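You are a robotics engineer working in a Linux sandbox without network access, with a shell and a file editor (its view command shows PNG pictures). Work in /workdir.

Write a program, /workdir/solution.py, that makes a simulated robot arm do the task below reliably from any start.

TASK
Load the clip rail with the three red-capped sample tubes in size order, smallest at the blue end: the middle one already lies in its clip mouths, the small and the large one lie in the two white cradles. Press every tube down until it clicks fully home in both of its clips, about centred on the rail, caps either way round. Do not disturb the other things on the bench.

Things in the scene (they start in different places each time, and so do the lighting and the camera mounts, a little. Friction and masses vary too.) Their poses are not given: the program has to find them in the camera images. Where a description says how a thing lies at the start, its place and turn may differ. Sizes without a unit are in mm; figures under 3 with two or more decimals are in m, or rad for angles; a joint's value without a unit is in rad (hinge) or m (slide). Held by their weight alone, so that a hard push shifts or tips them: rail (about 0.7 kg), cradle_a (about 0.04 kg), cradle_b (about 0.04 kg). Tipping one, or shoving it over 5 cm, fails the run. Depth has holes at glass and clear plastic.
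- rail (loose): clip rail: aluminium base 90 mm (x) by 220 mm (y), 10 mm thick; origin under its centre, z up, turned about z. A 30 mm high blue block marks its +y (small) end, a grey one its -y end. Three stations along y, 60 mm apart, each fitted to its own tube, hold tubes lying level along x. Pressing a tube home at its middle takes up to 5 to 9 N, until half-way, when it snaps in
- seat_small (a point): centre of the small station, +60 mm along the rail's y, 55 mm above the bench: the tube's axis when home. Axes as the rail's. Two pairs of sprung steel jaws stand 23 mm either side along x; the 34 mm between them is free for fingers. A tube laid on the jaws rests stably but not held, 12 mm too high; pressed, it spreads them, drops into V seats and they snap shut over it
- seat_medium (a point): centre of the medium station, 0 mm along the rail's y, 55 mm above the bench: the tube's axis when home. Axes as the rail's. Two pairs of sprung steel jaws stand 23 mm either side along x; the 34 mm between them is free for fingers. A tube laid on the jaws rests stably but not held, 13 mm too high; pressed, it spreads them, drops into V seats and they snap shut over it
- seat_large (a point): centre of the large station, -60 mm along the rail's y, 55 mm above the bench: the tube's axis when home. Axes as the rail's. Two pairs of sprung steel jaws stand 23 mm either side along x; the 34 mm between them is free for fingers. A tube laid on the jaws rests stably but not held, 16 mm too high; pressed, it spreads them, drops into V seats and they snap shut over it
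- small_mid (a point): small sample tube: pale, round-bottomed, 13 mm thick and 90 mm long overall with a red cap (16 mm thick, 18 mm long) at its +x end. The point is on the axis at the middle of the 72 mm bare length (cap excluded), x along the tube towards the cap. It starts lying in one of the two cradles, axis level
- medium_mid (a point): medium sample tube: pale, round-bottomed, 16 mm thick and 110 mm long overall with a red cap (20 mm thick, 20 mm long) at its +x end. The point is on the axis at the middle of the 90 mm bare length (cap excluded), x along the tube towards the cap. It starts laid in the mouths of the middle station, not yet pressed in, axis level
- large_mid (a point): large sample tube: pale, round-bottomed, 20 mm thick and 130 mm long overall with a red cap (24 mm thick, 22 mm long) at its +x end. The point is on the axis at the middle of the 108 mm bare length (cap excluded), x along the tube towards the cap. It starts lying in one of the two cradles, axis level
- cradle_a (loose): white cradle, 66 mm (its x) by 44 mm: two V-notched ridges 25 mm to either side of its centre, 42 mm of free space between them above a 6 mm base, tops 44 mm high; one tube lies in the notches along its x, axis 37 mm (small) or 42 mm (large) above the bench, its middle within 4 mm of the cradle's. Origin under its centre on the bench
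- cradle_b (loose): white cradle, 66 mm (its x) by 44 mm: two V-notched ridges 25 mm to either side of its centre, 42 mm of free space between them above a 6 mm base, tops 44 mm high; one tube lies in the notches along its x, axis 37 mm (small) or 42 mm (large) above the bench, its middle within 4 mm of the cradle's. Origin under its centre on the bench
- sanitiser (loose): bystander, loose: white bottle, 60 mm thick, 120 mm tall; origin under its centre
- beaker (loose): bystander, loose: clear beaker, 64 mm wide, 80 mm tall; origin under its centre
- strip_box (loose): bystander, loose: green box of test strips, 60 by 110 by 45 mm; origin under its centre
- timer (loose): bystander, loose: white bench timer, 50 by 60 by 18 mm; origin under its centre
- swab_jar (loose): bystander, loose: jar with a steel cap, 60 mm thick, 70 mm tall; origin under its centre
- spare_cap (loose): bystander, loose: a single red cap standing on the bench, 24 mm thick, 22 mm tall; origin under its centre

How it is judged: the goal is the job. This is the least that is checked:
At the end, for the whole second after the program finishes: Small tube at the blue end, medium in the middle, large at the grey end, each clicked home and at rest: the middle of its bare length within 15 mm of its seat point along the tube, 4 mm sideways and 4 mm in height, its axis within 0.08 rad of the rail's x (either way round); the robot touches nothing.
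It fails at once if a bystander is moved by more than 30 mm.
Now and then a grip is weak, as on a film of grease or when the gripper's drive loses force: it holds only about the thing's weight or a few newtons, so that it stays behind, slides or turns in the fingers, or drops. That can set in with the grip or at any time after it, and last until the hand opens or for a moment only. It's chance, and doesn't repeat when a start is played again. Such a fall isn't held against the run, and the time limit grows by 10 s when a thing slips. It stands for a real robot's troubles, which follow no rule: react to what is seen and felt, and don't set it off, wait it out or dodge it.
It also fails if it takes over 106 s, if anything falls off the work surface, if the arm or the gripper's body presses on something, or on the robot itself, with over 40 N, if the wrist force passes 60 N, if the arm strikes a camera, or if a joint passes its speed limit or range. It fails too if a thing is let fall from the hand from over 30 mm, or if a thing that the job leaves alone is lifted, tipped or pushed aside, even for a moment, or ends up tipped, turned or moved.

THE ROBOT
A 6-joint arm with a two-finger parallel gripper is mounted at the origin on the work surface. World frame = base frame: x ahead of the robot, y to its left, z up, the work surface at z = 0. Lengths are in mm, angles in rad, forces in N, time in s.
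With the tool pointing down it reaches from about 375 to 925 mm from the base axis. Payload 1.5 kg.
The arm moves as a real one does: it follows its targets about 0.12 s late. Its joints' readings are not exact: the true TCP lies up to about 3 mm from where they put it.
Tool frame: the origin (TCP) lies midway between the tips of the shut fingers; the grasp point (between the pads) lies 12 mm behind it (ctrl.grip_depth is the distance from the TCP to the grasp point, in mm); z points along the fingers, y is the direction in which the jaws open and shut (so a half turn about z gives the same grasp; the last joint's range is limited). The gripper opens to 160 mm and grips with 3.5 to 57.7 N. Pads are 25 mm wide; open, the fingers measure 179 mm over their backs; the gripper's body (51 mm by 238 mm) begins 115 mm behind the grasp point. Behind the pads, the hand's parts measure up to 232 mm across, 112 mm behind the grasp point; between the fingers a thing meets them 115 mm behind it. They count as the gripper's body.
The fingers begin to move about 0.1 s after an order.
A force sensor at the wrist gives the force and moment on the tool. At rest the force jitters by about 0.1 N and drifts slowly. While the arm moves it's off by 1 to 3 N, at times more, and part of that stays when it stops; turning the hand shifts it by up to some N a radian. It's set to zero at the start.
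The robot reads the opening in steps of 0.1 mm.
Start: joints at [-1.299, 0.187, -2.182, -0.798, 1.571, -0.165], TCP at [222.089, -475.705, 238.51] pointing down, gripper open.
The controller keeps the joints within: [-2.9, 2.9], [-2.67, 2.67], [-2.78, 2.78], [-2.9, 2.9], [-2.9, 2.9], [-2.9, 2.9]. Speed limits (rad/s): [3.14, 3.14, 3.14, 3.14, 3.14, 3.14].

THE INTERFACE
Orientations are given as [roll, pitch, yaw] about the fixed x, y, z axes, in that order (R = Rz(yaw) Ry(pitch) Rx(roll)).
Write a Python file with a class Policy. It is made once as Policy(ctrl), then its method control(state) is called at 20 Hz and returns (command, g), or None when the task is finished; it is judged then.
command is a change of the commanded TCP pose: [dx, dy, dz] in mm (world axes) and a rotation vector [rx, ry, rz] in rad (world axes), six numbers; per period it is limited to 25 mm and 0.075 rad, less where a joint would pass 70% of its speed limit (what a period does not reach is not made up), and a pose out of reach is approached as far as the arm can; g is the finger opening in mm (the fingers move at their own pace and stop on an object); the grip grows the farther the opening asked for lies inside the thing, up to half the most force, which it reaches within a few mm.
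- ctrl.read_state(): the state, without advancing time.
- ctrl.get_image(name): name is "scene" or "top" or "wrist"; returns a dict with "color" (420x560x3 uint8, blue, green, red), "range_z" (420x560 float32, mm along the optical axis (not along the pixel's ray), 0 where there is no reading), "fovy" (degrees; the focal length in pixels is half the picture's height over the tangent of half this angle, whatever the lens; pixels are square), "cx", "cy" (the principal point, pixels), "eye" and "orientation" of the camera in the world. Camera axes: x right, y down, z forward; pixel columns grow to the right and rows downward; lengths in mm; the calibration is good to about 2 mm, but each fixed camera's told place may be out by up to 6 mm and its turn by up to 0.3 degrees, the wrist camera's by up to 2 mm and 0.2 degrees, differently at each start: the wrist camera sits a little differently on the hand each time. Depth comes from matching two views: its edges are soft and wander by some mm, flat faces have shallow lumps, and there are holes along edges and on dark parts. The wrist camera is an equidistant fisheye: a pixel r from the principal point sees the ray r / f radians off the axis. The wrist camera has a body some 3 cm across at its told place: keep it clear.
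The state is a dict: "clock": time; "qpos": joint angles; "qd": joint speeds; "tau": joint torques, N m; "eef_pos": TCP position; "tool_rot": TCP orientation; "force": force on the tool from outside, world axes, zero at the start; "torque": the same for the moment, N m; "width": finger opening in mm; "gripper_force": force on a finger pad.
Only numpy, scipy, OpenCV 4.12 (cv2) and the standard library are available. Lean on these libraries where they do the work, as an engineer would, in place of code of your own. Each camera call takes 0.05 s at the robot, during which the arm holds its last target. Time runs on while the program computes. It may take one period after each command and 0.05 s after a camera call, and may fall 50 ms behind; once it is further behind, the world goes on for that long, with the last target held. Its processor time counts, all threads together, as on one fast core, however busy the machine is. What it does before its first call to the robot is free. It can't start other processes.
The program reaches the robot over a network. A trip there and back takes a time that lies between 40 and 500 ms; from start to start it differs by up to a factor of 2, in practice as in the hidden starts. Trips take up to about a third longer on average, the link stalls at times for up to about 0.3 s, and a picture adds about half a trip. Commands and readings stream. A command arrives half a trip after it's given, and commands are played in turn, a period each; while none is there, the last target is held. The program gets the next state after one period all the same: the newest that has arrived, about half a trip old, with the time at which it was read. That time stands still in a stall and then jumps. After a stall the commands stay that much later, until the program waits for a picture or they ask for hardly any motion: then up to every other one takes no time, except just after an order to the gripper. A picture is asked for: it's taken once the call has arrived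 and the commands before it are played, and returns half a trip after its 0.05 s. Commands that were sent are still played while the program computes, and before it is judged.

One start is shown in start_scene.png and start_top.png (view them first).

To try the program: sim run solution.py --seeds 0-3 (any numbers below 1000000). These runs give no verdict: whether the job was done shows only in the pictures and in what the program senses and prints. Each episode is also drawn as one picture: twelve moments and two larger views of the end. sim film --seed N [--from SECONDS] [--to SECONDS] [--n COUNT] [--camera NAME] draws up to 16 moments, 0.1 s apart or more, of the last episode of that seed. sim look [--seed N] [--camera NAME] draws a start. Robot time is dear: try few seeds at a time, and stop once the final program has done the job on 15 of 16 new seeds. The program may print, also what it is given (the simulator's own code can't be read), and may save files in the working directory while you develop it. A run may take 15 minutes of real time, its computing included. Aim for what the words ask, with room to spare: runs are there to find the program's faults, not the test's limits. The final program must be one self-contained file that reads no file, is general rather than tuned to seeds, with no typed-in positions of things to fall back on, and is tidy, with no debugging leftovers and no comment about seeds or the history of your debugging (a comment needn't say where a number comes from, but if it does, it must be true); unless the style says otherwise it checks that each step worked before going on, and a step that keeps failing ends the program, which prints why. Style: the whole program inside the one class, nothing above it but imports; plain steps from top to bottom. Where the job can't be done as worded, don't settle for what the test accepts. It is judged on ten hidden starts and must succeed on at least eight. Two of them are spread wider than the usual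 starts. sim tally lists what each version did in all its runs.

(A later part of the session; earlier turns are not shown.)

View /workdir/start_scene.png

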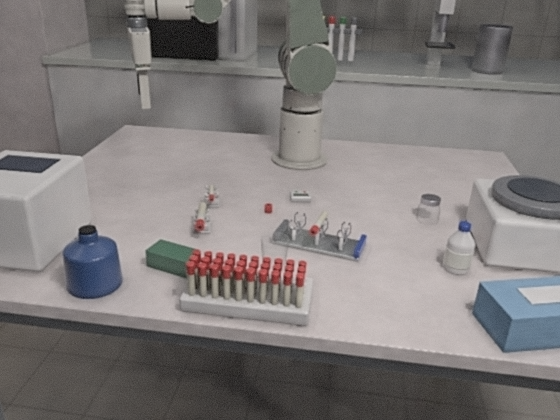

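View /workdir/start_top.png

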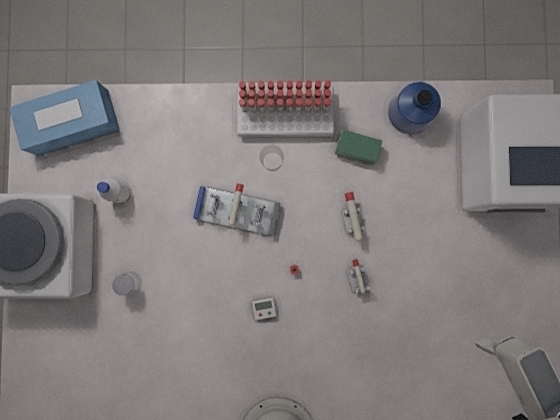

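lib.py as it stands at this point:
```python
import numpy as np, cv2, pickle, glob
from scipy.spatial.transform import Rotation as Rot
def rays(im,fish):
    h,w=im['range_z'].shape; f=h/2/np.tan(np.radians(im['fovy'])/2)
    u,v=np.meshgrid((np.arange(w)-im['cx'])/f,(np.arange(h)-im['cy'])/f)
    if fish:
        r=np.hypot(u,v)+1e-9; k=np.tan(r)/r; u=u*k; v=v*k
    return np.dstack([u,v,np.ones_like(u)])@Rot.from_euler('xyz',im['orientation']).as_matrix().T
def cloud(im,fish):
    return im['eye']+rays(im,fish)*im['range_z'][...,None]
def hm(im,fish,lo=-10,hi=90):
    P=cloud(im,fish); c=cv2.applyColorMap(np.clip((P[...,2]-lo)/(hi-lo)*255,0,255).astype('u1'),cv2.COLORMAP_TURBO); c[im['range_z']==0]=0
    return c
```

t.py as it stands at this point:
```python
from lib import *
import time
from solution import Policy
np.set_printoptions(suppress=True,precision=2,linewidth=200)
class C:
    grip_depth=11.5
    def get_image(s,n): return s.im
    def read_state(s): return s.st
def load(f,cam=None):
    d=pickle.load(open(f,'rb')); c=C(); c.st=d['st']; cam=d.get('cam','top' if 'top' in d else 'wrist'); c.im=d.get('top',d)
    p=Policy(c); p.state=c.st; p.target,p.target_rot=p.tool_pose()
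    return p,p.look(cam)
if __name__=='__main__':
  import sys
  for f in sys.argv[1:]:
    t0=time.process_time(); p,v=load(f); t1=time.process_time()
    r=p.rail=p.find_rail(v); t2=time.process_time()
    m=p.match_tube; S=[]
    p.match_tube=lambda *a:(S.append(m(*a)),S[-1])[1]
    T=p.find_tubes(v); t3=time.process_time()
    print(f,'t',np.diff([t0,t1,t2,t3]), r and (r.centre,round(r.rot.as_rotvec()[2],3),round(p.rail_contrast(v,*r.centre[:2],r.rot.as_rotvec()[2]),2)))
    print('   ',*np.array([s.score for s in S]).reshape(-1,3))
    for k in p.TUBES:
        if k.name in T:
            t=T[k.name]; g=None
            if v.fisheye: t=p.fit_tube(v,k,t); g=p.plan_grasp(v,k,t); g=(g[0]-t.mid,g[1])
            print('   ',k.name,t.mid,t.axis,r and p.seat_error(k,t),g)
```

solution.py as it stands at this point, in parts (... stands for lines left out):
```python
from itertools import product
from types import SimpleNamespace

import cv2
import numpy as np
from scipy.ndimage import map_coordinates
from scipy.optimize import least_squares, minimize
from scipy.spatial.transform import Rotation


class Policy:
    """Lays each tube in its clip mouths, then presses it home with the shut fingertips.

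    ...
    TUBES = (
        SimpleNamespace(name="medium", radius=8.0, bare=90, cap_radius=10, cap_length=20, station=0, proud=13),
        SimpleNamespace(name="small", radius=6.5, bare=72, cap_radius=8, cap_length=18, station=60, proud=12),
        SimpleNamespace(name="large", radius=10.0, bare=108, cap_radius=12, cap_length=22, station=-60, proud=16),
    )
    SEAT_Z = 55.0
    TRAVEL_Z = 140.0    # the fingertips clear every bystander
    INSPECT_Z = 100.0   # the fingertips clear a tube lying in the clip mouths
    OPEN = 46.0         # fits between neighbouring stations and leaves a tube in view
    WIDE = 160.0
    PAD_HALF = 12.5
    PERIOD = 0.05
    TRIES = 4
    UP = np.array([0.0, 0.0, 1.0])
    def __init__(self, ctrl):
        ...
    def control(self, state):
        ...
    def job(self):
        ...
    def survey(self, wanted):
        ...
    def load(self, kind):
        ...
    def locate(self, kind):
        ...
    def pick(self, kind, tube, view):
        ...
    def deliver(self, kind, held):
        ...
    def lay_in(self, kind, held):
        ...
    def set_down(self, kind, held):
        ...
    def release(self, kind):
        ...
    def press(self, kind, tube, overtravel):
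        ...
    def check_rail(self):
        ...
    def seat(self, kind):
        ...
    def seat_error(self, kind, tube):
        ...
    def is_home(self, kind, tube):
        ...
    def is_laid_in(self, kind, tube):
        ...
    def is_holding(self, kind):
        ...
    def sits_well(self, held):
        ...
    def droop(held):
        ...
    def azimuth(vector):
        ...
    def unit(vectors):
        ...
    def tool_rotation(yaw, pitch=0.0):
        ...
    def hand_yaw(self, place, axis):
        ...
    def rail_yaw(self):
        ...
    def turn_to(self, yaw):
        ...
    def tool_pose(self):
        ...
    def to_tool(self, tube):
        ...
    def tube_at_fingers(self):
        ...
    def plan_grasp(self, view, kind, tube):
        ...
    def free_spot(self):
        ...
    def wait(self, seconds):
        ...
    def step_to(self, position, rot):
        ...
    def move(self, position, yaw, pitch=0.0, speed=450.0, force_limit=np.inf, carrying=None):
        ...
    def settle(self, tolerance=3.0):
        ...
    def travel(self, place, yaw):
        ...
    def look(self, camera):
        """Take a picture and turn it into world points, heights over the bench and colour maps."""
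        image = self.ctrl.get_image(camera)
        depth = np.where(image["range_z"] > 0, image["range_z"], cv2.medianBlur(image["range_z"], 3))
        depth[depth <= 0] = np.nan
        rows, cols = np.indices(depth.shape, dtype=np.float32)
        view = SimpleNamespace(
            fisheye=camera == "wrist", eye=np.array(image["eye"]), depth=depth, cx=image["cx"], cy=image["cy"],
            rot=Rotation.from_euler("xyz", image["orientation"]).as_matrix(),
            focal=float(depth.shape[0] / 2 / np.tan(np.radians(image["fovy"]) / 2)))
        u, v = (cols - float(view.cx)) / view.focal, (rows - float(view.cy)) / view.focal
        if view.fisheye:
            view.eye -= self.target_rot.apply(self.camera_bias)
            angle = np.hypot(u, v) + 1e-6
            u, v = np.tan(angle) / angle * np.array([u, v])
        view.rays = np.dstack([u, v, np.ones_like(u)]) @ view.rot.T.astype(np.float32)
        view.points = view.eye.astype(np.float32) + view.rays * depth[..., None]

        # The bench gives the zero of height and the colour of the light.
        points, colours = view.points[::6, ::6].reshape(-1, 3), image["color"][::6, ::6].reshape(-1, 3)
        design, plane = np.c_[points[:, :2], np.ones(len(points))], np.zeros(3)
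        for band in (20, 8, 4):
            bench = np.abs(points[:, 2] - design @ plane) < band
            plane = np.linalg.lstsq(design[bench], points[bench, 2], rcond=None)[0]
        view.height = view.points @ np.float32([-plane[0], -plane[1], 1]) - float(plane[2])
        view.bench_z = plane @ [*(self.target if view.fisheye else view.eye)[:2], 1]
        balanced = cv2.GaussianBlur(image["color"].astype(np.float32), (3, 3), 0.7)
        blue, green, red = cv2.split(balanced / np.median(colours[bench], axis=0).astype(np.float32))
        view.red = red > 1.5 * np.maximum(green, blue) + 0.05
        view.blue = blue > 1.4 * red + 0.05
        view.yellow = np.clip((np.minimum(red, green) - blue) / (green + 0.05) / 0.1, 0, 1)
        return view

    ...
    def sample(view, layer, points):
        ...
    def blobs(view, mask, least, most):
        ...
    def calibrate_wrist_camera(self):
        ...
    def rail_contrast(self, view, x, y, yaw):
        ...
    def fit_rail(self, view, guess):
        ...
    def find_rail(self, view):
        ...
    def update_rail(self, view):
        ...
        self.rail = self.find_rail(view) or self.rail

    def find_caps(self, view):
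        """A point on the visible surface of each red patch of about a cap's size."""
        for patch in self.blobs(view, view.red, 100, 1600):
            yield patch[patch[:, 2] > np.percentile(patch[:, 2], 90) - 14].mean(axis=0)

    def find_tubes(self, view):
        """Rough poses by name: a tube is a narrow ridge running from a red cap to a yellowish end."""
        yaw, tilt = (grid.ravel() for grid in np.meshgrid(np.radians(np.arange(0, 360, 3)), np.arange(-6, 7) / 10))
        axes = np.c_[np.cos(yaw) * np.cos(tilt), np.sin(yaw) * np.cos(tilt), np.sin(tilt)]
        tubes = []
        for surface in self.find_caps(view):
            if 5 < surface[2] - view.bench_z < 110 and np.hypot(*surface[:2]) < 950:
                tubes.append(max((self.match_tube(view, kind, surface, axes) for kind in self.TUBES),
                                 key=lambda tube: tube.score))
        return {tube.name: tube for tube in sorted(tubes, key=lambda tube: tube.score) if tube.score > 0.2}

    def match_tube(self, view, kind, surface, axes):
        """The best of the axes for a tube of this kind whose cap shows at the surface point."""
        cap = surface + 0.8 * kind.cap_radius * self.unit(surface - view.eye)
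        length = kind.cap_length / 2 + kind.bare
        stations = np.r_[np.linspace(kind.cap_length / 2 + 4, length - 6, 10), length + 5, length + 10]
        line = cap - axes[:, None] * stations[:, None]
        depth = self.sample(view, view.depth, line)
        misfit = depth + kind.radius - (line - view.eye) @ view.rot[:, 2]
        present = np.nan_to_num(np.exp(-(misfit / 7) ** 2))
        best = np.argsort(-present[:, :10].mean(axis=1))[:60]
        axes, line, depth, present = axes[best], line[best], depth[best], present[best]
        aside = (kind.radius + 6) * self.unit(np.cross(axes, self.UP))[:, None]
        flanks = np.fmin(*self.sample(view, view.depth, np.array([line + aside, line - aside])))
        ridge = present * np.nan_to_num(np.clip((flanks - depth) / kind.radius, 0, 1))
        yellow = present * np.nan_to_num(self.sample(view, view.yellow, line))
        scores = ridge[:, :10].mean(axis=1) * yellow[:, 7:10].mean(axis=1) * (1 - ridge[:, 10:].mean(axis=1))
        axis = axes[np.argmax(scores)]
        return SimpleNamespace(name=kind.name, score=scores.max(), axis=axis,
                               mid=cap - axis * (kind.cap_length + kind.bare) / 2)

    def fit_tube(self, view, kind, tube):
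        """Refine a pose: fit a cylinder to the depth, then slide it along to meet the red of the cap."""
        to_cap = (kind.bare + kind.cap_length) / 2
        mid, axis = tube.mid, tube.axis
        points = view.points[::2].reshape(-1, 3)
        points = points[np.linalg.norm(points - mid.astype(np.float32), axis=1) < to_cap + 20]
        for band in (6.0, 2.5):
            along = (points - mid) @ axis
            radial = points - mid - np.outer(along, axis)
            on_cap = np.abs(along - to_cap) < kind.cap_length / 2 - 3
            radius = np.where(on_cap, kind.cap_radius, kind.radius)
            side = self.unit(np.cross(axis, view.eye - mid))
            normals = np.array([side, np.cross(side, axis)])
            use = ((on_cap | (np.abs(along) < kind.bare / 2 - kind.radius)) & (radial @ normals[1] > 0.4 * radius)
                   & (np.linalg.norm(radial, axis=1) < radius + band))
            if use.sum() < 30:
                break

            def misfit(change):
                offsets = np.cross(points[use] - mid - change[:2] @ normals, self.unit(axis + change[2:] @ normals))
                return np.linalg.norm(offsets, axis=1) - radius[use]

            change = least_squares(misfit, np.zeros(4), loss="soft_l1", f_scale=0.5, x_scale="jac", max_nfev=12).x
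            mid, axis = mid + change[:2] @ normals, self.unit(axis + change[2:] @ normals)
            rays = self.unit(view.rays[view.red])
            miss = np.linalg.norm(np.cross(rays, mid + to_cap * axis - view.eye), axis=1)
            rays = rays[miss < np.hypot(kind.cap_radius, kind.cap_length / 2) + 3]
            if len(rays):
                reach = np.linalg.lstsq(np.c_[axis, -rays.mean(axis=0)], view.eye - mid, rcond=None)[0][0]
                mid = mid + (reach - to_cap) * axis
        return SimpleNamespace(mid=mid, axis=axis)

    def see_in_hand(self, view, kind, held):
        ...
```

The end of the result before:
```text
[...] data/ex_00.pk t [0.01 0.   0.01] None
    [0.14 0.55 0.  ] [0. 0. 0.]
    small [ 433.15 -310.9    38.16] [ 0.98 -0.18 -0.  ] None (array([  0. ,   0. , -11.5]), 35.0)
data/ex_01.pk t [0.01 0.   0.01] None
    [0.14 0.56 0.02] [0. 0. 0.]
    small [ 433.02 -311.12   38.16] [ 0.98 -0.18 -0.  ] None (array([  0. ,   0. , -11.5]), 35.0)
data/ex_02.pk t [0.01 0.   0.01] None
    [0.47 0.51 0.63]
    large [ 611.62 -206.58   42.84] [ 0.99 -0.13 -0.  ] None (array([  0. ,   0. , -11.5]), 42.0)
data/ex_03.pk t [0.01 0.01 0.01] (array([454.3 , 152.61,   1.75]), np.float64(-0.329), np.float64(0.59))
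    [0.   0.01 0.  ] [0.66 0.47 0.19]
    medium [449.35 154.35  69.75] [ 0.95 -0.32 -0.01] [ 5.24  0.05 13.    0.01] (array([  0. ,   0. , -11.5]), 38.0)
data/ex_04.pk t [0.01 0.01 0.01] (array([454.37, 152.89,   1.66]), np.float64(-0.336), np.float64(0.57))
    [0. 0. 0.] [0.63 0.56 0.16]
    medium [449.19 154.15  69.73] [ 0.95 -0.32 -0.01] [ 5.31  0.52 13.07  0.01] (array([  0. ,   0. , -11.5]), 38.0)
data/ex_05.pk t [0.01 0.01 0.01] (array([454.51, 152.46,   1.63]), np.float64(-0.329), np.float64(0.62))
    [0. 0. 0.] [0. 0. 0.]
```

```bash
cd /workdir; python3 - <<'E'
s=open('solution.py').read()
a=s.index('    def find_tubes'); b=s.index('    def fit_tube')
s=s[:a]+'''    def find_tubes(self, view):
        """Rough poses by name: a tube is a narrow ridge running from a red cap to a yellowish end."""
        yaw, tilt = np.radians(np.mgrid[0:360:3, -36:37:4]).reshape(2, -1)
        axes = np.c_[np.cos(yaw) * np.cos(tilt), np.sin(yaw) * np.cos(tilt), np.sin(tilt)]
        tubes = []
        for surface in self.find_caps(view):
            if 5 < surface[2] - view.bench_z < 110 and np.hypot(*surface[:2]) < 950:
                tubes.append(max((self.match_tube(view, kind, surface, axes) for kind in self.TUBES),
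                                 key=lambda tube: tube.support))
        return {tube.name: tube for tube in sorted(tubes, key=lambda tube: tube.likeness) if tube.likeness > 0.2}

    def match_tube(self, view, kind, surface, axes):
        """The best of the axes for a tube of this kind whose cap shows at the surface point.

        Its support, the length that agrees with the depth less the length that does not, tells the
        sizes apart; its likeness, from 0 to 1, tells tubes from other things.
        """
        cap = surface + 0.8 * kind.cap_radius * self.unit(surface - view.eye)
        line = cap - axes[:, None] * (kind.cap_length / 2 + np.linspace(4, kind.bare - 5, 14))[:, None]
        depth = self.sample(view, view.depth, line)
        misfit = depth + kind.radius - (line - view.eye) @ view.rot[:, 2]
        present = np.nan_to_num(np.exp(-(misfit / 8) ** 2))
        best = np.argsort(-present.mean(axis=1))[:200]
        axes, line, depth, present = axes[best], line[best], depth[best], present[best]
        aside = (kind.radius + 6) * self.unit(np.cross(axes, self.UP))[:, None]
        flanks = np.fmin(*self.sample(view, view.depth, np.array([line + aside, line - aside])))
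        ridge = (present * np.nan_to_num(np.clip((flanks - depth) / kind.radius, 0, 1))).mean(axis=1)
        yellow = (present * np.nan_to_num(self.sample(view, view.yellow, line)))[:, -5:].mean(axis=1)
        best = np.argmax(present.mean(axis=1) + ridge + yellow)
        return SimpleNamespace(
            name=kind.name, axis=axes[best], mid=cap - axes[best] * (kind.cap_length + kind.bare) / 2,
            support=kind.bare * (2 * present[best].mean() - 1), likeness=ridge[best] * yellow[best])

'''+s[b:]
s=s.replace("/ (green + 0.05) / 0.1, 0, 1)","/ (green + 0.05) / 0.1, 0, 1) * ~view.red")
open('solution.py','w').write(s)
t=open('t.py').read()
t=t.replace("*np.array([s.score for s in S]).reshape(-1,3)","*[r for r in np.array([[round(s.support),s.likeness] for s in S]).reshape(-1,3,2).transpose(0,2,1).reshape(-1,6) if r[3:].max()>.08]")
open('t.py','w').write(t)
E
python3 t.py data/start* data/ex* | grep -v '^    [sml]'
```

```text
data/start_500.03.pk t [0.04 0.02 0.13] (array([507.65, 132.36,   4.92]), np.float64(-0.286), np.float64(0.43))
    [73.   66.   55.    0.5   0.74  0.18] [86.   67.   92.    0.79  0.79  0.64] [36.   60.   21.    0.17  0.57  0.  ]
data/start_502.21.pk t [0.04 0.02 0.13] (array([511.39, 190.01,  -2.48]), np.float64(0.25), np.float64(0.46))
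    [70.   64.   54.    0.49  0.61  0.19] [83.   69.   99.    0.72  0.74  0.7 ] [39.   58.   16.    0.1   0.49  0.  ]
data/start_502.85.pk t [0.02 0.02 0.12] (array([458.74, 150.36,   5.22]), np.float64(-0.336), np.float64(0.44))
    [76.   68.   85.    0.51  0.59  0.4 ] [73.   68.   49.    0.36  0.51  0.14] [37.   58.   15.    0.09  0.38  0.  ]
data/start_506.09.pk t [0.01 0.01 0.04] (array([614.76, 187.27,  -0.37]), np.float64(-0.151), np.float64(0.42))
    [72.   65.   52.    0.45  0.56  0.16] [82.   64.   96.    0.67  0.62  0.6 ]
data/start_517.65.pk t [0.01 0.01 0.13] (array([556.03, 251.85,  -6.29]), np.float64(-0.283), np.float64(0.43))
    [69.   66.   57.    0.45  0.57  0.19] [36.   59.   22.    0.14  0.46  0.  ] [72.   63.   79.    0.59  0.67  0.46] [-8.   21.   13.    0.04  0.    0.18]
data/start_529.43.pk t [0.01 0.01 0.12] (array([430.09, 209.01,   0.12]), np.float64(0.042), np.float64(0.42))
    [ 82.    65.   100.     0.53   0.51   0.5 ] [77.   64.   56.    0.38  0.39  0.14]
data/ex_00.pk t [0.01 0.   0.03] None
    [51.   71.   30.    0.17  0.57  0.  ]
data/ex_01.pk t [0.01 0.   0.02] None
    [51.   72.   30.    0.15  0.52  0.  ]
data/ex_02.pk t [0.01 0.   0.01] None
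    [ 90.    71.   107.     0.63   0.62   0.64]
data/ex_03.pk t [0.02 0.02 0.03] (array([454.3 , 152.61,   1.75]), np.float64(-0.329), np.float64(0.59))
    [89.   69.   73.    0.66  0.69  0.29]
data/ex_04.pk t [0.02 0.02 0.03] (array([454.37, 152.89,   1.66]), np.float64(-0.336), np.float64(0.57))
    [89.   71.   74.    0.62  0.62  0.28]
data/ex_05.pk t [0.01 0.02 0.03] (array([454.51, 152.46,   1.63]), np.float64(-0.329), np.float64(0.62))
```

```bash
cd /workdir; cat > t2.py <<'E'
from t import *
o=[]
for f in sorted(glob.glob('data/start*'))[2:]:
    p,v=load(f); c=p.ctrl.im['color']; b=cv2.GaussianBlur(c.astype('f4'),(3,3),.7)/np.median(c[abs(v.height)<4],axis=0)
    r=b[...,2]/np.maximum(b[...,0],b[...,1]); m=c.copy(); m[r>1.25]=(0,255,255); m[r>1.4]=(0,128,255); m[v.red]=(0,0,255); m[v.blue]=(255,0,0)
    o.append(cv2.resize(np.hstack([c[160:320,130:450],m[160:320,130:450]]),None,fx=2.5,fy=2.5,interpolation=0))
cv2.imwrite('m.png',np.vstack(o))
E
python3 t2.py
```

View /workdir/m.png

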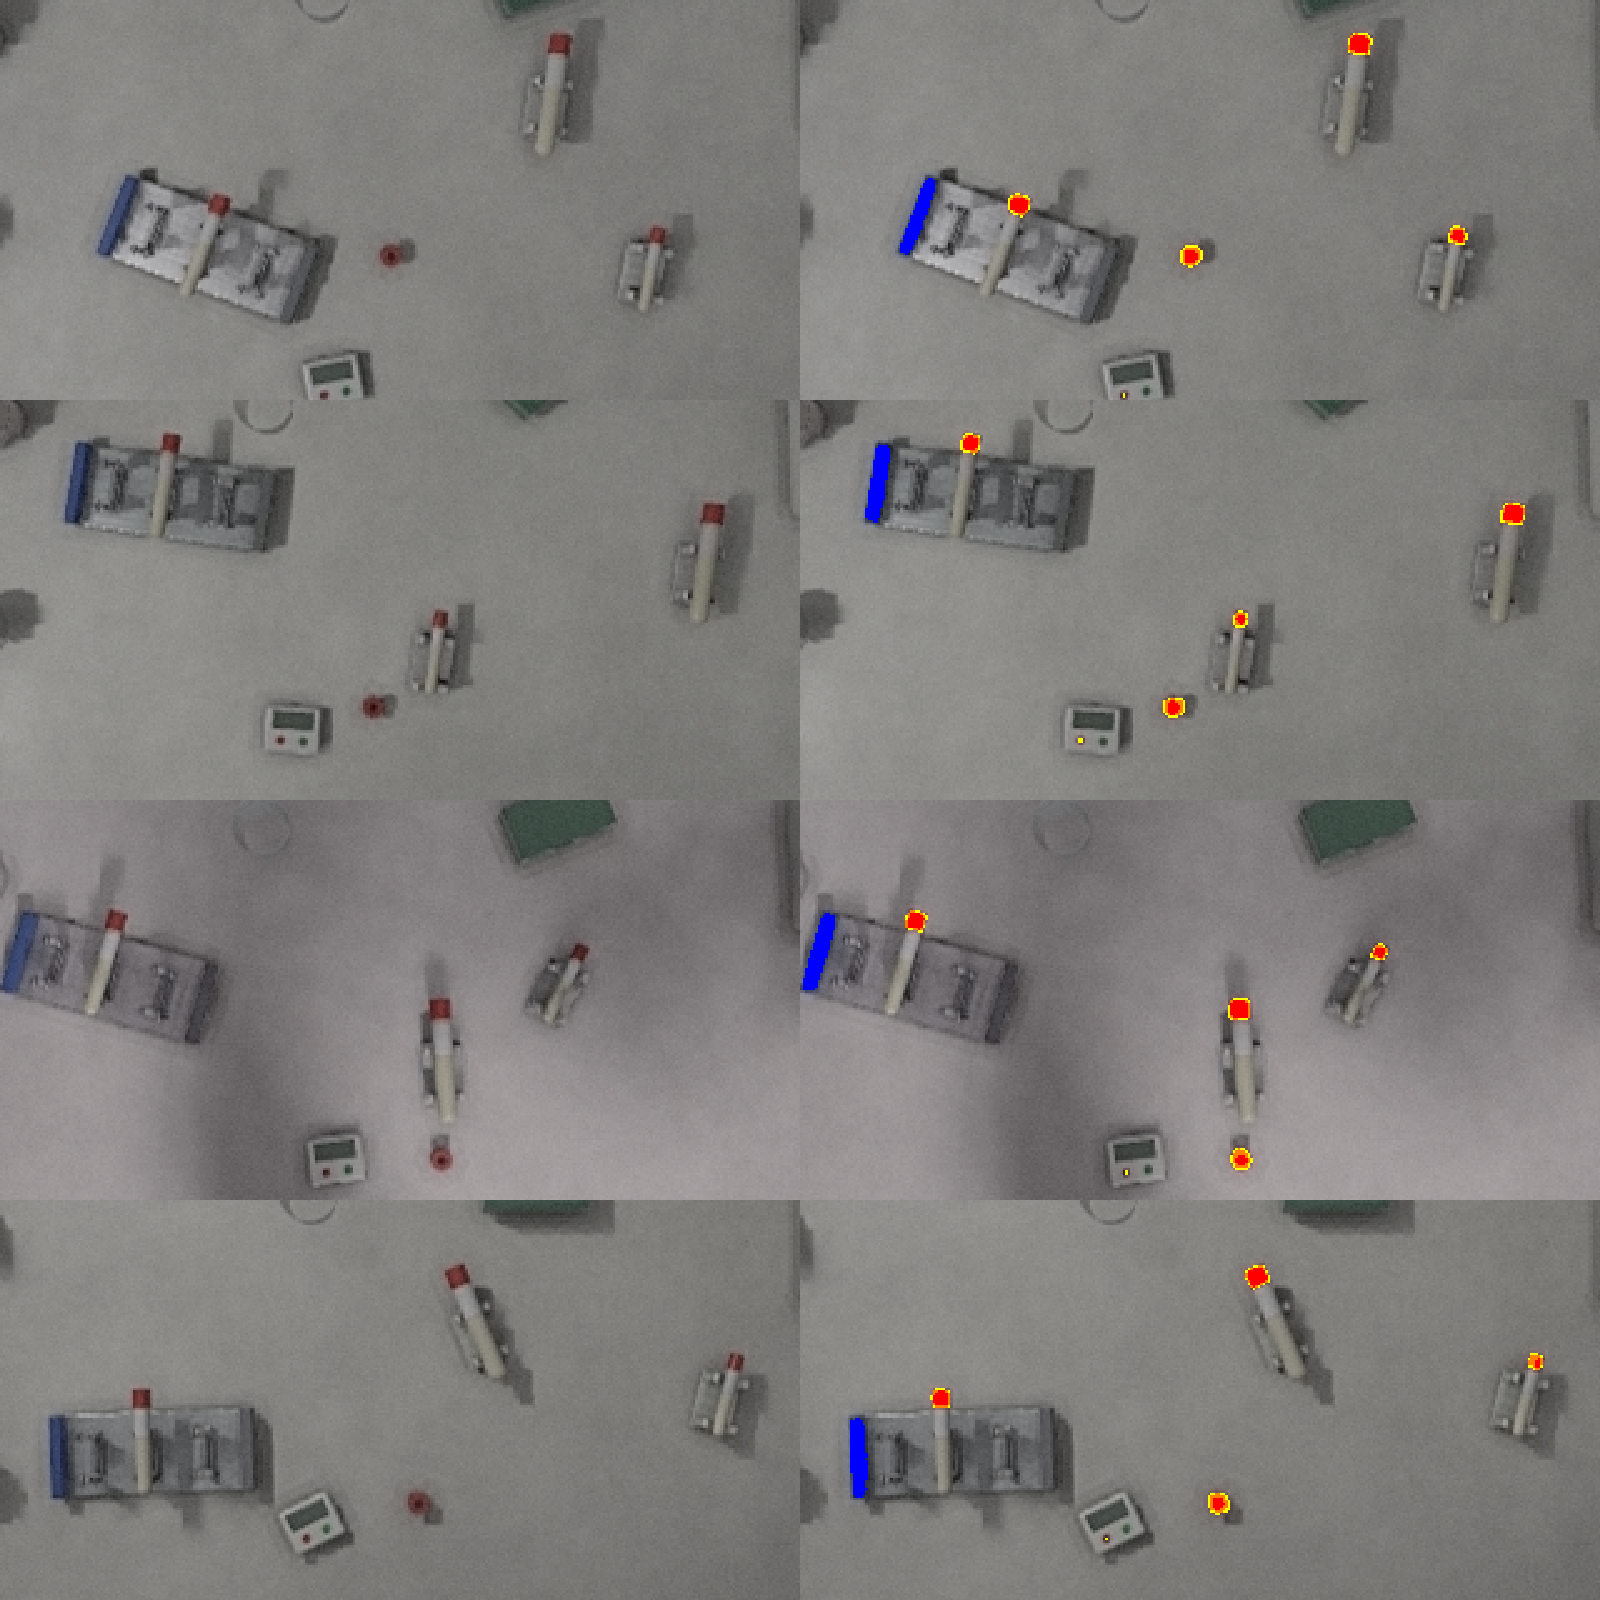

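```bash
cd /workdir; python3 - <<'E'
s=open('solution.py').read()
a=s.index('        tubes = []\n        for surface'); b=s.index('    def match_tube')
s=s[:a]+'''        found = []
        for surface in self.find_caps(view):
            if 5 < surface[2] - view.bench_z < 110 and np.hypot(*surface[:2]) < 950:
                matches = [self.match_tube(view, kind, surface, axes) for kind in self.TUBES]
                if max(matches, key=lambda tube: tube.support).likeness > 0.18:
                    found.append(matches)
        support = np.reshape([[tube.support for tube in matches] for matches in found], (-1, len(self.TUBES)))
        return {self.TUBES[size].name: found[cap][size] for cap, size in zip(*linear_sum_assignment(-support))}

'''+s[b:]
s=s.replace("import least_squares, minimize","import least_squares, linear_sum_assignment, minimize")
s=s.replace("name=kind.name, axis=axes[best]","axis=axes[best]")
s=s.replace("kind.bare * (2 * present[best].mean() - 1)","kind.bare * (present[best].mean() - 0.4)")
s=s.replace("""Its support, the length that agrees with the depth less the length that does not, tells the
        sizes apart; its likeness""","""Its support weighs the length that agrees with the depth against the length that does not, and
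        tells the sizes apart; its likeness""")
s=s.replace("red > 1.5 * np.maximum(green, blue) + 0.05","red > 1.25 * np.maximum(green, blue) + 0.04")
s=s.replace("blue > 1.4 * red + 0.05","blue > 1.35 * red + 0.04")
open('solution.py','w').write(s)
E
cat > devtail.py <<'E'

import pickle
np.set_printoptions(suppress=True,precision=2,linewidth=200)
Base=Policy
class Policy(Base):
    tag=None; n=0
    def __init__(s,c): super().__init__(c); s.log=[]
    def T(s): return '%.1f'%s.state['clock']
    def control(s,st):
        s.log.append(dict(st,target=s.target,g=s.opening))
        r=super().control(st)
        if r is None: pickle.dump(s.log,open('data/%s_log.pk'%s.tag,'wb'))
        return r
    def look(s,cam):
        c=s.ctrl; im=c.get_image(cam)
        if s.tag is None: s.tag='r%.2f'%im['eye'][0]; print('tag',s.tag)
        pickle.dump(dict(im,st=c.read_state(),cam=cam),open('data/%s_%02d.pk'%(s.tag,s.n),'wb')); s.n+=1
        s.ctrl=SimpleNamespace(get_image=lambda n:im); v=super().look(cam); s.ctrl=c
        return v
    def locate(s,k):
        t,v=yield from super().locate(k); print(s.T(),'#%d'%(s.n-1),'loc',k.name,t.mid,t.axis,'err',s.seat_error(k,t),'rail',s.rail.centre); return t,v
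    def see_in_hand(s,v,k,h):
        h=super().see_in_hand(v,k,h); print(s.T(),'#%d'%(s.n-1),'  held',h.mid,h.axis,'w %.1f F %.1f'%(s.state['width'],s.state['gripper_force'])); return h
    def peak(s,name,g):
        i=len(s.log)-1; r=yield from g; F=np.array([l['force'] for l in s.log[i:]]); print(s.T(),'     ',name,'peak',abs(F-F[0]).max(0)); return r
    def press(s,*a,**k): return s.peak('press',super().press(*a,**k))
    def pick(s,*a,**k): return s.peak('pick',super().pick(*a,**k))
    def lay_in(s,*a,**k): return s.peak('lay',super().lay_in(*a,**k))
    def set_down(s,*a,**k): return s.peak('setdown',super().set_down(*a,**k))
E
python3 t.py data/start* | grep -v '^    [sml]'; cat solution.py devtail.py > dev.py; sim run dev.py --seeds 0
```

```text
data/start_500.03.pk t [0.04 0.01 0.04] (array([507.64, 132.35,   4.92]), np.float64(-0.286), np.float64(0.43))
    [47.   40.   40.    0.57  0.7   0.22] [50.   41.   60.    0.77  0.76  0.65] [29.   37.   20.    0.17  0.62  0.  ]
data/start_502.21.pk t [0.02 0.01 0.03] (array([511.42, 189.92,  -2.48]), np.float64(0.25), np.float64(0.46))
    [41.   40.   36.    0.43  0.61  0.17] [52.   42.   63.    0.73  0.75  0.73] [25.   33.   17.    0.12  0.47  0.  ]
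data/start_502.85.pk t [0.01 0.01 0.03] (array([458.86, 150.39,   5.22]), np.float64(-0.337), np.float64(0.44))
    [51.   41.   56.    0.56  0.59  0.48] [45.   42.   37.    0.36  0.52  0.11] [27.   36.   18.    0.09  0.39  0.  ]
data/start_506.09.pk t [0.01 0.01 0.03] (array([614.66, 187.1 ,  -0.37]), np.float64(-0.158), np.float64(0.42))
    [43.   38.   36.    0.44  0.55  0.17] [47.   40.   57.    0.63  0.66  0.6 ] [25.   35.   15.    0.07  0.36  0.  ]
data/start_517.65.pk t [0.01 0.01 0.04] (array([556.  , 251.73,  -6.29]), np.float64(-0.281), np.float64(0.43))
    [43.   39.   37.    0.43  0.56  0.17] [26.   36.   18.    0.12  0.45  0.  ] [45.   38.   47.    0.6   0.69  0.4 ] [22.   19.   17.    0.    0.    0.17]
data/start_529.43.pk t [0.01 0.02 0.03] (array([430.12, 208.93,   0.12]), np.float64(0.043), np.float64(0.42))
    [49.   40.   59.    0.51  0.5   0.46] [30.   39.   21.    0.11  0.42  0.  ] [45.   41.   36.    0.37  0.44  0.12]
seed 0: ran (55.14 s, 0.79 s of it while the program computed)
  peaks (forces smoothed over 0.04 s; joint_speed as a share of its limit): {'wrist_N': 4.68, 'joint_speed': 0.33}
  printed:
    tag r502.85
    7.3 #2 loc medium [449.71 154.76  69.71] [ 0.95 -0.32 -0.01] err [ 5.37  0.52 13.06  0.01] rail [454.95 153.49   1.65]
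    11.4       press peak [1.67 1.18 4.59]
    12.1 #3 loc medium [448.38 155.26  56.31] [ 0.95 -0.32 -0.01] err [6.68 0.65 0.36 0.01] rail [454.91 153.71   1.66]
    The medium tube is home at 12.1 s.
    15.2 #4 loc small [ 433.69 -309.8    38.23] [ 0.98 -0.19  0.  ] err [130.08 505.39  18.43   0.14] rail [454.91 153.71   1.66]
    19.8       pick peak [0.8  0.86 1.66]
    20.1 #5   held [ -0.46  -0.34 -11.29] [ 1.   -0.    0.01] w 12.3 F 28.8
    22.8 #6   held [ -0.32  -0.32 -11.36] [ 1.   -0.    0.01] w 12.3 F 28.8
    26.5       lay peak [1.71 2.74 3.72]
    27.2 #7 loc small [475.48 209.35  67.55] [ 0.95 -0.32 -0.01] err [ 0.81  1.3  10.99  0.01] rail [455.72 154.07   1.56]
    31.2       press peak [1.03 2.07 5.28]
    32.0 #8 loc small [474.96 209.78  56.04] [ 0.94 -0.33 -0.01] err [0.05 0.84 0.49 0.01] rail [455.64 153.87   1.53]
    The small tube is home at 32.0 s.
    35.0 #9 loc large [ 612.16 -205.59   42.93] [ 0.99 -0.13 -0.  ] err [265.59 228.39  13.6    0.2 ] rail [455.64 153.87   1.53]
    39.5       pick peak [1.13 1.01 2.73]
    39.8 #10   held [ -0.62  -0.33 -11.06] [ 1. -0.  0.] w 19.5 F 18.7
    41.8 #11   held [ -0.03  -0.53 -11.68] [ 1. -0.  0.] w 19.5 F 18.7
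    45.3       lay peak [0.86 0.65 1.63]
    46.0 #12 loc large [433.67  96.99  72.21] [ 0.95 -0.32 -0.01] err [ 1.9   0.11 15.48  0.01] rail [454.63 153.13   1.73]
    50.2       press peak [0.83 0.74 5.01]
    50.9 #13 loc large [432.04  97.61  56.3 ] [ 0.95 -0.32 -0.01] err [3.59 0.42 0.42 0.01] rail [454.66 152.85   1.72]
    The large tube is home at 50.9 s.
    Done: all three tubes are home.
seed 0 drawn, picture: /workdir/pics/film_8_0.png
1 run
```

View /workdir/pics/film_8_0.png

```bash
cd /workdir; cat > lg.py <<'E'
from lib import *
import sys
np.set_printoptions(suppress=True,precision=1,linewidth=200)
L=pickle.load(open('data/%s_log.pk'%sys.argv[1],'rb'))
for r in sys.argv[2:]:
    a,b=map(float,r.split('-'));print()
    for s in L[::3]:
        if a<=s['clock']<=b: print('%.2f'%s['clock'],s['eef_pos'],s['target'] is not None and s['eef_pos']-s['target'],s['force'],'g%.1f w%.1f F%.1f'%(s['g'],s['width'],s['gripper_force']))
E
python3 lg.py r502.85 0-1.6 4-12 23.5-26.5 35-39.5
```

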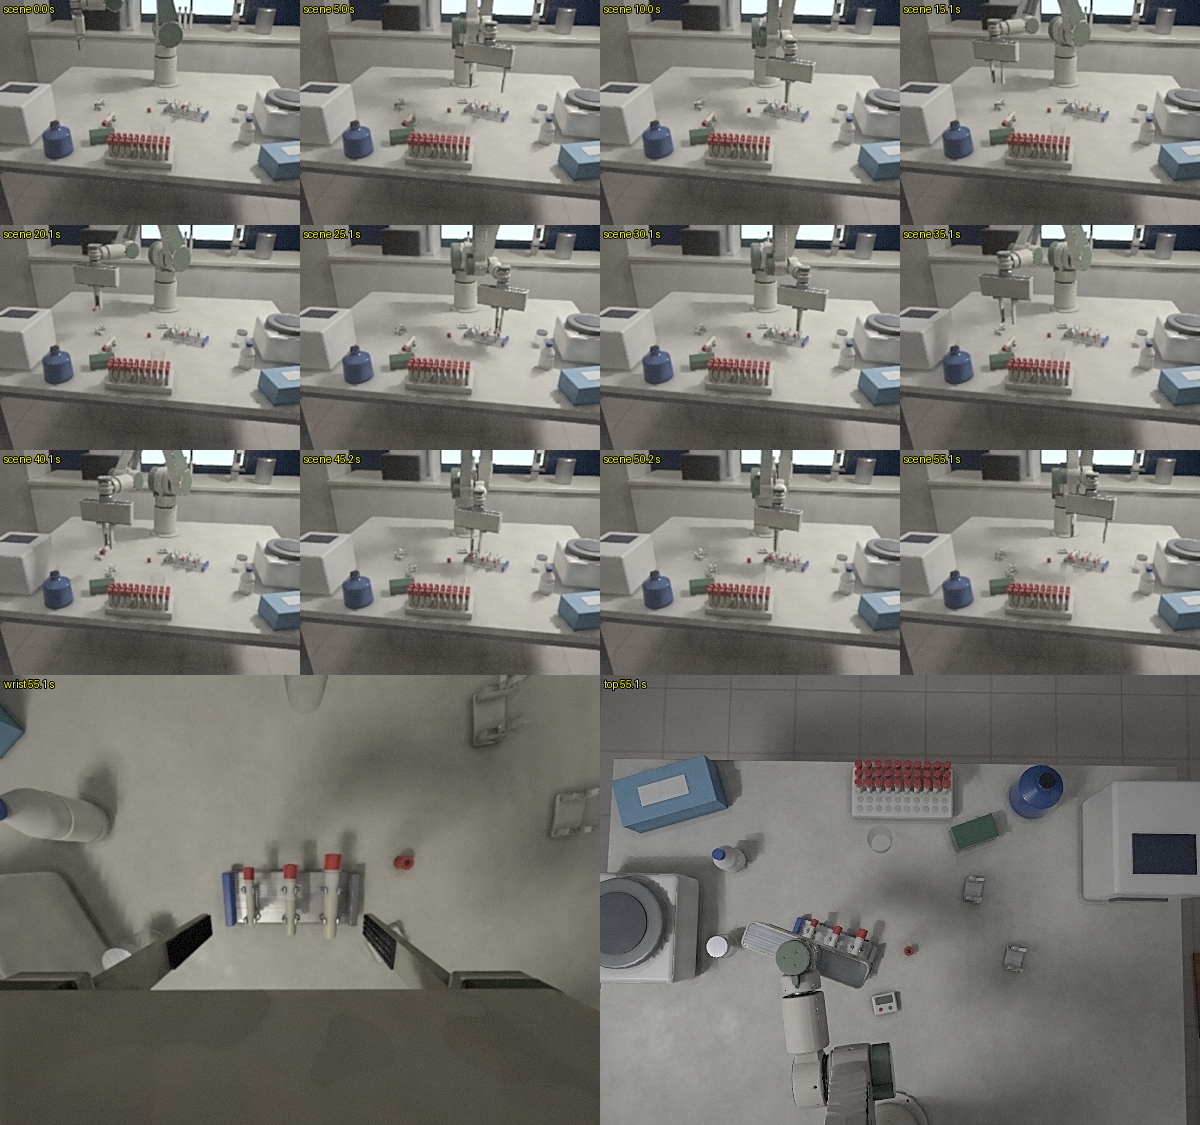

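```text

0.00 [ 220.5 -470.1  233.7] False [0. 0. 0.] g160.0 w160.0 F0.0
0.42 [ 220.5 -470.1  233.8] False [-0.1 -0.1 -0. ] g160.0 w160.0 F0.0
0.57 [ 220.5 -470.1  233.8] False [-0.  -0.  -0.3] g160.0 w160.0 F0.0
0.72 [ 220.5 -470.1  233.8] False [-0.  -0.1 -0.1] g160.0 w160.0 F0.0
0.88 [ 220.5 -470.1  233.8] False [ 0.   0.1 -0. ] g160.0 w160.0 F0.0
1.02 [ 220.5 -470.1  233.8] False [ 0.3  0.  -0.3] g160.0 w160.0 F0.0
1.18 [ 220.5 -470.1  233.8] False [ 0.  -0.3 -0.2] g160.0 w160.0 F0.0
1.32 [ 220.5 -470.1  233.8] [-0. -0.  0.] [ 0.  -0.1 -0.1] g160.0 w160.0 F0.0
1.48 [ 220.5 -470.1  233.8] [-2.1 -1.1  0.3] [-0.1 -0.1 -0.2] g160.0 w160.0 F0.0

4.03 [464.9 135.3 146.6] [  5.9 -14.9   6.5] [-1.3  1.  -0.2] g160.0 w160.0 F0.0
4.17 [461.7 142.6 145.3] [ 2.8 -7.8  5.3] [-1.2  0.2 -0.2] g160.0 w160.0 F0.0
4.33 [460.9 144.3 145. ] [ 2.  -6.1  5. ] [-1.  -0.1 -0.5] g160.0 w160.0 F0.0
4.47 [460.8 144.3 144.9] [ 1.9 -6.1  4.9] [-0.8  0.1 -0.5] g160.0 w160.0 F0.0
4.62 [460.6 144.4 144.8] [ 1.8 -6.   4.8] [-1.1 -0.3 -0.3] g160.0 w160.0 F0.0
4.78 [460.5 144.6 144.8] [ 1.6 -5.8  4.8] [-1.1 -0.3 -0.2] g160.0 w160.0 F0.0
4.92 [460.5 144.7 144.8] [ 1.6 -5.7  4.8] [-1.1 -0.2 -0.4] g160.0 w160.0 F0.0
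5.08 [460.4 144.7 144.8] [ 1.6 -5.7  4.8] [-1.  -0.2 -0.4] g160.0 w160.0 F0.0
5.22 [460.4 144.7 144.7] [ 1.6 -5.7  4.7] [-1.1 -0.1 -0.4] g160.0 w160.0 F0.0
5.38 [460.4 144.7 144.7] [ 1.6 -5.7  4.7] [-1.1 -0.1 -0.3] g160.0 w160.0 F0.0
5.53 [460.4 144.7 144.7] [ 1.6 -5.7  4.7] [-1.1 -0.3 -0.3] g160.0 w160.0 F0.0
5.67 [460.4 144.7 144.7] [ 0.  -0.1  0.1] [-0.9 -0.2 -0.2] g160.0 w160.0 F0.0
5.83 [460.4 144.7 144.7] [ 0.8 -2.8  2.4] [-1.1 -0.2 -0.3] g160.0 w160.0 F0.0
5.97 [460.1 145.4 144.2] [ 1.2 -4.9  4.1] [-0.9 -0.5  0.4] g160.0 w160.0 F0.0
6.12 [458.9 148.7 141.2] [ 0.1 -1.7  1.2] [-1.   0.1 -0.4] g160.0 w160.0 F0.0
6.54 [458.7 150.4 139.8] [-0.1  0.   0.1] [-0.9 -0.1 -0.1] g46.0 w160.0 F0.0
6.69 [458.8 150.5 139.8] [ 2.6 -0.6 11.7] [-0.9 -0.1 -0.1] g46.0 w160.0 F0.0
6.84 [460.4 150.9 139. ] [ 8.8 -1.2 30.4] [-0.4 -0.2  1.3] g46.0 w145.9 F0.0
6.99 [456.6 151.7 123. ] [ 6.4 -0.8 20.6] [-0.7 -0.2  0.4] g46.0 w116.3 F0.0
7.14 [450.1 151.9 104. ] [-0.1 -0.5  1.6] [-1.5  0.2 -0.8] g46.0 w85.9 F0.0
7.29 [450.7 152.4 102.2] [ 0.5  0.  -0.3] [-1.2 -0.1 -0. ] g46.0 w55.5 F0.0
7.76 [450.5 152.5 102.8] [0.3 0.1 0.4] [-0.8  0.1 -0.3] g0.0 w46.0 F0.0
7.91 [450.4 152.5 102.8] [0.2 0.1 0.4] [-0.8 -0.1 -0.3] g0.0 w45.2 F0.0
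8.06 [450.4 152.5 102.8] [-0.5 -0.1  3.2] [-0.7 -0.  -0.4] g0.0 w20.7 F0.0
8.21 [450.5 152.5 102.7] [-3.8 -0.8 17.1] [-1.1  0.   0.1] g0.0 w1.4 F0.0
8.36 [452.5 153.1  95.9] [-2.5 -0.4 13.2] [-1.4 -0.8  0.8] g0.0 w0.5 F0.0
8.51 [452.7 153.   81.8] [-2.3 -0.5 -0.9] [-1.   0.6 -1.7] g0.0 w0.5 F0.0
8.66 [454.5 153.5  82. ] [-0.4 -0.  -0.7] [-1.  -0.2 -0. ] g0.0 w0.5 F0.0
8.81 [455.  153.6  82.8] [0.  0.1 0.1] [-1.  -0.1 -0. ] g0.0 w0.5 F0.0
8.96 [455.  153.6  82.9] [0.1 0.1 0.6] [-0.9 -0.1 -0.1] g0.0 w0.5 F0.0
9.11 [455.  153.6  82.9] [0.1 0.1 1.5] [-1.3 -0.2 -0.2] g0.0 w0.5 F0.0
9.26 [455.4 153.6  82.9] [0.5 0.2 3.1] [-1.2 -0.2  0.3] g0.0 w0.5 F0.0
9.41 [455.3 153.6  81.3] [0.4 0.1 3.8] [-1.2 -0.   0.1] g0.0 w0.5 F0.0
9.56 [455.4 153.6  79.3] [0.4 0.2 4.5] [-0.9 -0.  -0.1] g0.0 w0.5 F0.0
9.71 [455.6 153.7  76.9] [0.6 0.2 4.9] [-1.1 -0.3 -0.3] g0.0 w0.5 F0.0
9.86 [455.8 153.5  74.4] [0.8 0.  5.2] [-2.3 -0.7  4. ] g0.0 w0.5 F1.9
10.01 [455.9 153.3  71.6] [ 1.  -0.2  4.9] [-1.7 -1.2  4. ] g0.0 w0.5 F2.1
10.16 [455.2 153.3  68.4] [ 0.3 -0.2  3.5] [-0.6 -0.7  1.8] g0.0 w0.5 F1.0
10.31 [454.2 153.9  65.5] [-0.7  0.4  1.8] [-1.1 -0.3 -0.2] g0.0 w0.5 F0.0
10.46 [454.5 153.9  64.1] [-0.5  0.4  0.9] [-1.   0.2 -0.1] g0.0 w0.5 F0.0
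10.61 [454.6 153.7  63.4] [-0.3  0.2  0.2] [-1.1 -0.1 -0.1] g0.0 w0.5 F0.0
10.76 [454.8 153.6  63.1] [-0.2  0.2 -0. ] [-1.1 -0.1  0.1] g0.0 w0.5 F0.0
10.91 [454.8 153.6  63.2] [-0.1  0.1  0. ] [-0.8  0.   0.1] g0.0 w0.5 F0.0
11.06 [454.8 153.6  63.2] [-0.1  0.1 -0.3] [-0.9 -0.2  0. ] g0.0 w0.5 F0.0
11.21 [454.8 153.6  63.2] [ -0.1   0.1 -10.7] [-1.1  0.1 -0. ] g0.0 w0.5 F0.0
11.36 [453.7 153.3  64.4] [ -1.3  -0.2 -19.9] [-1.5 -0.3 -1.4] g0.0 w0.5 F0.0
11.51 [454.4 153.6  78. ] [ 0.2 -0.1 -8.8] [-1.   0.  -0.4] g46.0 w0.5 F0.0
11.66 [455.9 153.7  86.1] [  5.4  -0.8 -11.7] [-0.7 -0.1  0.9] g46.0 w0.7 F0.0
11.81 [452.5 153.4  89.4] [  2.8  -1.4 -10.6] [-1.  -0.4 -1. ] g46.0 w24.1 F0.0
11.96 [451.2 154.9 100.3] [1.5 0.1 0.3] [-0.7  0.   0.8] g46.0 w44.5 F0.0

23.63 [477.  211.1 112.5] [ 0.9  0.6 39.7] [-0.5  0.3  0.3] g0.0 w12.3 F28.8
23.78 [475.5 210.3  82.9] [-0.6 -0.2 12.1] [-0.2  0.5 -0.8] g0.0 w12.3 F28.8
23.93 [474.8 210.   69.5] [-1.3 -0.5 -1.3] [-0.9  0.1 -1.9] g0.0 w12.3 F28.8
24.08 [476.9 210.8  71.3] [0.8 0.3 0.5] [-0.7 -0.1 -0.4] g0.0 w12.3 F28.8
24.23 [476.8 210.8  71.6] [0.7 0.3 0.8] [-0.8 -0.1 -0.3] g0.0 w12.3 F28.8
24.38 [476.6 210.7  71.5] [0.5 0.2 0.7] [-0.9 -0.3 -0.4] g0.0 w12.3 F28.8
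24.53 [476.5 210.7  71.5] [0.4 0.2 0.7] [-0.9 -0.3 -0.2] g0.0 w12.3 F28.8
24.68 [476.4 210.7  71.3] [0.3 0.2 1. ] [-1.1  0.1 -0.2] g0.0 w12.3 F28.8
24.83 [476.2 210.6  70.9] [0.1 0.1 3.1] [-1.2  0.1 -0.2] g0.0 w12.3 F28.8
24.98 [476.3 210.6  69.9] [0.2 0.1 6.1] [-1.1 -0.2 -0. ] g0.0 w12.3 F28.8
25.13 [476.2 210.6  66.6] [0.1 0.1 6.9] [-1.  -0.  -0.3] g0.0 w12.3 F28.8
25.28 [476.  210.6  62.1] [-0.1  0.   4.8] [-1.  -0.3  0. ] g0.0 w12.3 F28.8
25.43 [475.9 210.5  58.4] [-0.3 -0.   1.6] [-1.   0.1 -0.2] g0.0 w12.3 F28.8
25.58 [476.2 210.2  57.1] [ 0.1 -0.4  0.3] [-2.  -1.6  2.9] g0.0 w12.3 F28.9
25.73 [476.3 210.2  57. ] [ 0.1 -0.3  0.2] [-2.3 -1.7  3.3] g0.0 w12.3 F28.9
25.88 [476.3 210.3  57. ] [ 0.1 -0.3  0.2] [-2.1 -1.7  2.9] g27.0 w12.3 F28.9
26.03 [476.  211.1  56.7] [-0.2  0.6 -0. ] [-0.9  0.4  0.3] g27.0 w18.0 F0.0
26.18 [475.9 211.1  56.6] [-0.3  0.6 -0.6] [-1.1  0.1  0. ] g27.0 w26.6 F0.0
26.33 [475.9 211.1  56.6] [ -0.3   0.6 -12.7] [-1.  -0.1 -0.1] g27.0 w27.0 F0.0
26.48 [474.6 210.6  58.2] [ -1.5   0.1 -23.2] [-1.3 -0.2 -1.4] g27.0 w27.0 F0.0

35.38 [ 612.1 -207.8  139.6] [-0.   0.7 -0.1] [-1.  -0.1 -0. ] g42.0 w46.0 F0.0
35.53 [ 612.2 -208.1  139.9] [ 0.  -0.  11.2] [-1.3 -0.5 -0.1] g42.0 w46.0 F0.0
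35.68 [ 613.5 -208.8  139.6] [ 1.4 -1.8 38.9] [-1.2 -0.2  0.9] g42.0 w42.4 F0.0
35.83 [ 614.3 -209.3  123.1] [ 2.1 -3.2 50.3] [-1.1  0.7  0.7] g42.0 w42.0 F0.0
35.98 [ 612.2 -208.1   91.2] [ 0.  -2.6 29.5] [-0.9 -0.4  0.1] g42.0 w42.0 F0.0
36.13 [ 610.3 -206.5   65.4] [-1.9 -0.9  4. ] [-1.9 -0.3 -1.4] g42.0 w42.0 F0.0
36.28 [ 611.6 -206.3   60.8] [-0.5 -0.7 -0.6] [-1.4 -0.2 -0.6] g42.0 w42.0 F0.0
36.43 [ 612.7 -206.1   62.1] [ 0.5 -0.5  0.7] [-1.6 -0.1 -0.4] g42.0 w42.0 F0.0
36.58 [ 612.7 -205.9   62.2] [ 0.5 -0.3  2.7] [-1.3 -0.1  0. ] g42.0 w42.0 F0.0
36.73 [ 612.7 -205.8   62.1] [ 0.5 -0.2  8.6] [-1.6  0.1 -0.1] g42.0 w42.0 F0.0
36.88 [ 612.8 -205.9   58.9] [ 0.7 -0.3 14. ] [-1.3  0.1  0.4] g42.0 w42.0 F0.0
37.03 [ 612.2 -205.5   50.9] [ 0.   0.  13.9] [-0.8 -0.7 -0.2] g42.0 w42.0 F0.0
37.18 [ 611.2 -205.1   41.2] [-0.9  0.5  8.9] [-1.3 -0.4 -0.1] g42.0 w42.0 F0.0
37.33 [ 611.4 -205.2   34.2] [-0.7  0.4  2.8] [-1.  -0.2 -0.1] g42.0 w42.0 F0.0
37.48 [ 611.8 -205.4   31.4] [-0.3  0.2  0. ] [-1.2 -0.5 -0.2] g42.0 w42.0 F0.0
37.63 [ 612.4 -205.6   31.7] [ 0.2 -0.   0.3] [-0.9 -0.5  0.1] g42.0 w42.0 F0.0
37.78 [ 612.3 -205.6   31.6] [ 0.2 -0.   0.2] [-1.2 -0.4  0.1] g0.0 w42.0 F0.0
37.93 [ 612.3 -205.6   31.6] [ 0.1 -0.   0.2] [-1.4 -0.4 -0. ] g0.0 w36.4 F0.0
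38.08 [ 612.2 -205.6   31.6] [ 0.1 -0.   0.2] [-1.6 -0.5 -0.2] g0.0 w19.4 F28.8
38.23 [ 612.3 -205.6   31.6] [0.1 0.  0.1] [-1.2 -0.5 -0.3] g0.0 w19.4 F28.8
38.38 [ 612.3 -205.6   31.6] [0.1 0.  0.2] [-1.  -0.5 -0.3] g0.0 w19.4 F28.8
38.53 [ 612.3 -205.6   31.6] [ 0.1  0.  -0.7] [-1.2 -0.2  0.3] g0.0 w19.4 F28.8
38.68 [ 612.3 -205.6   31.6] [ 0.1  0.  -9.8] [-1.1 -0.3  0.3] g0.0 w19.5 F18.8
38.83 [ 611.3 -205.2   32.7] [ -0.8   0.4 -29.7] [-1.7 -0.1 -1.5] g0.0 w19.5 F18.7
38.98 [ 611.5 -205.3   46.4] [ -0.6   0.3 -44.2] [-0.9  0.6 -1.4] g0.0 w19.5 F18.7
39.13 [ 612.2 -205.6   71.6] [  0.1   0.  -45.6] [-1.4 -0.2 -1.1] g0.0 w19.5 F18.7
39.28 [ 611.8 -205.3  100.3] [ -0.4   0.3 -34.2] [-1.5 -0.2 -0.5] g0.0 w19.5 F18.7
39.43 [ 612.6 -205.7  125.8] [  0.5  -0.1 -14.1] [-1.5 -0.3  0.7] g0.0 w19.5 F18.7
```

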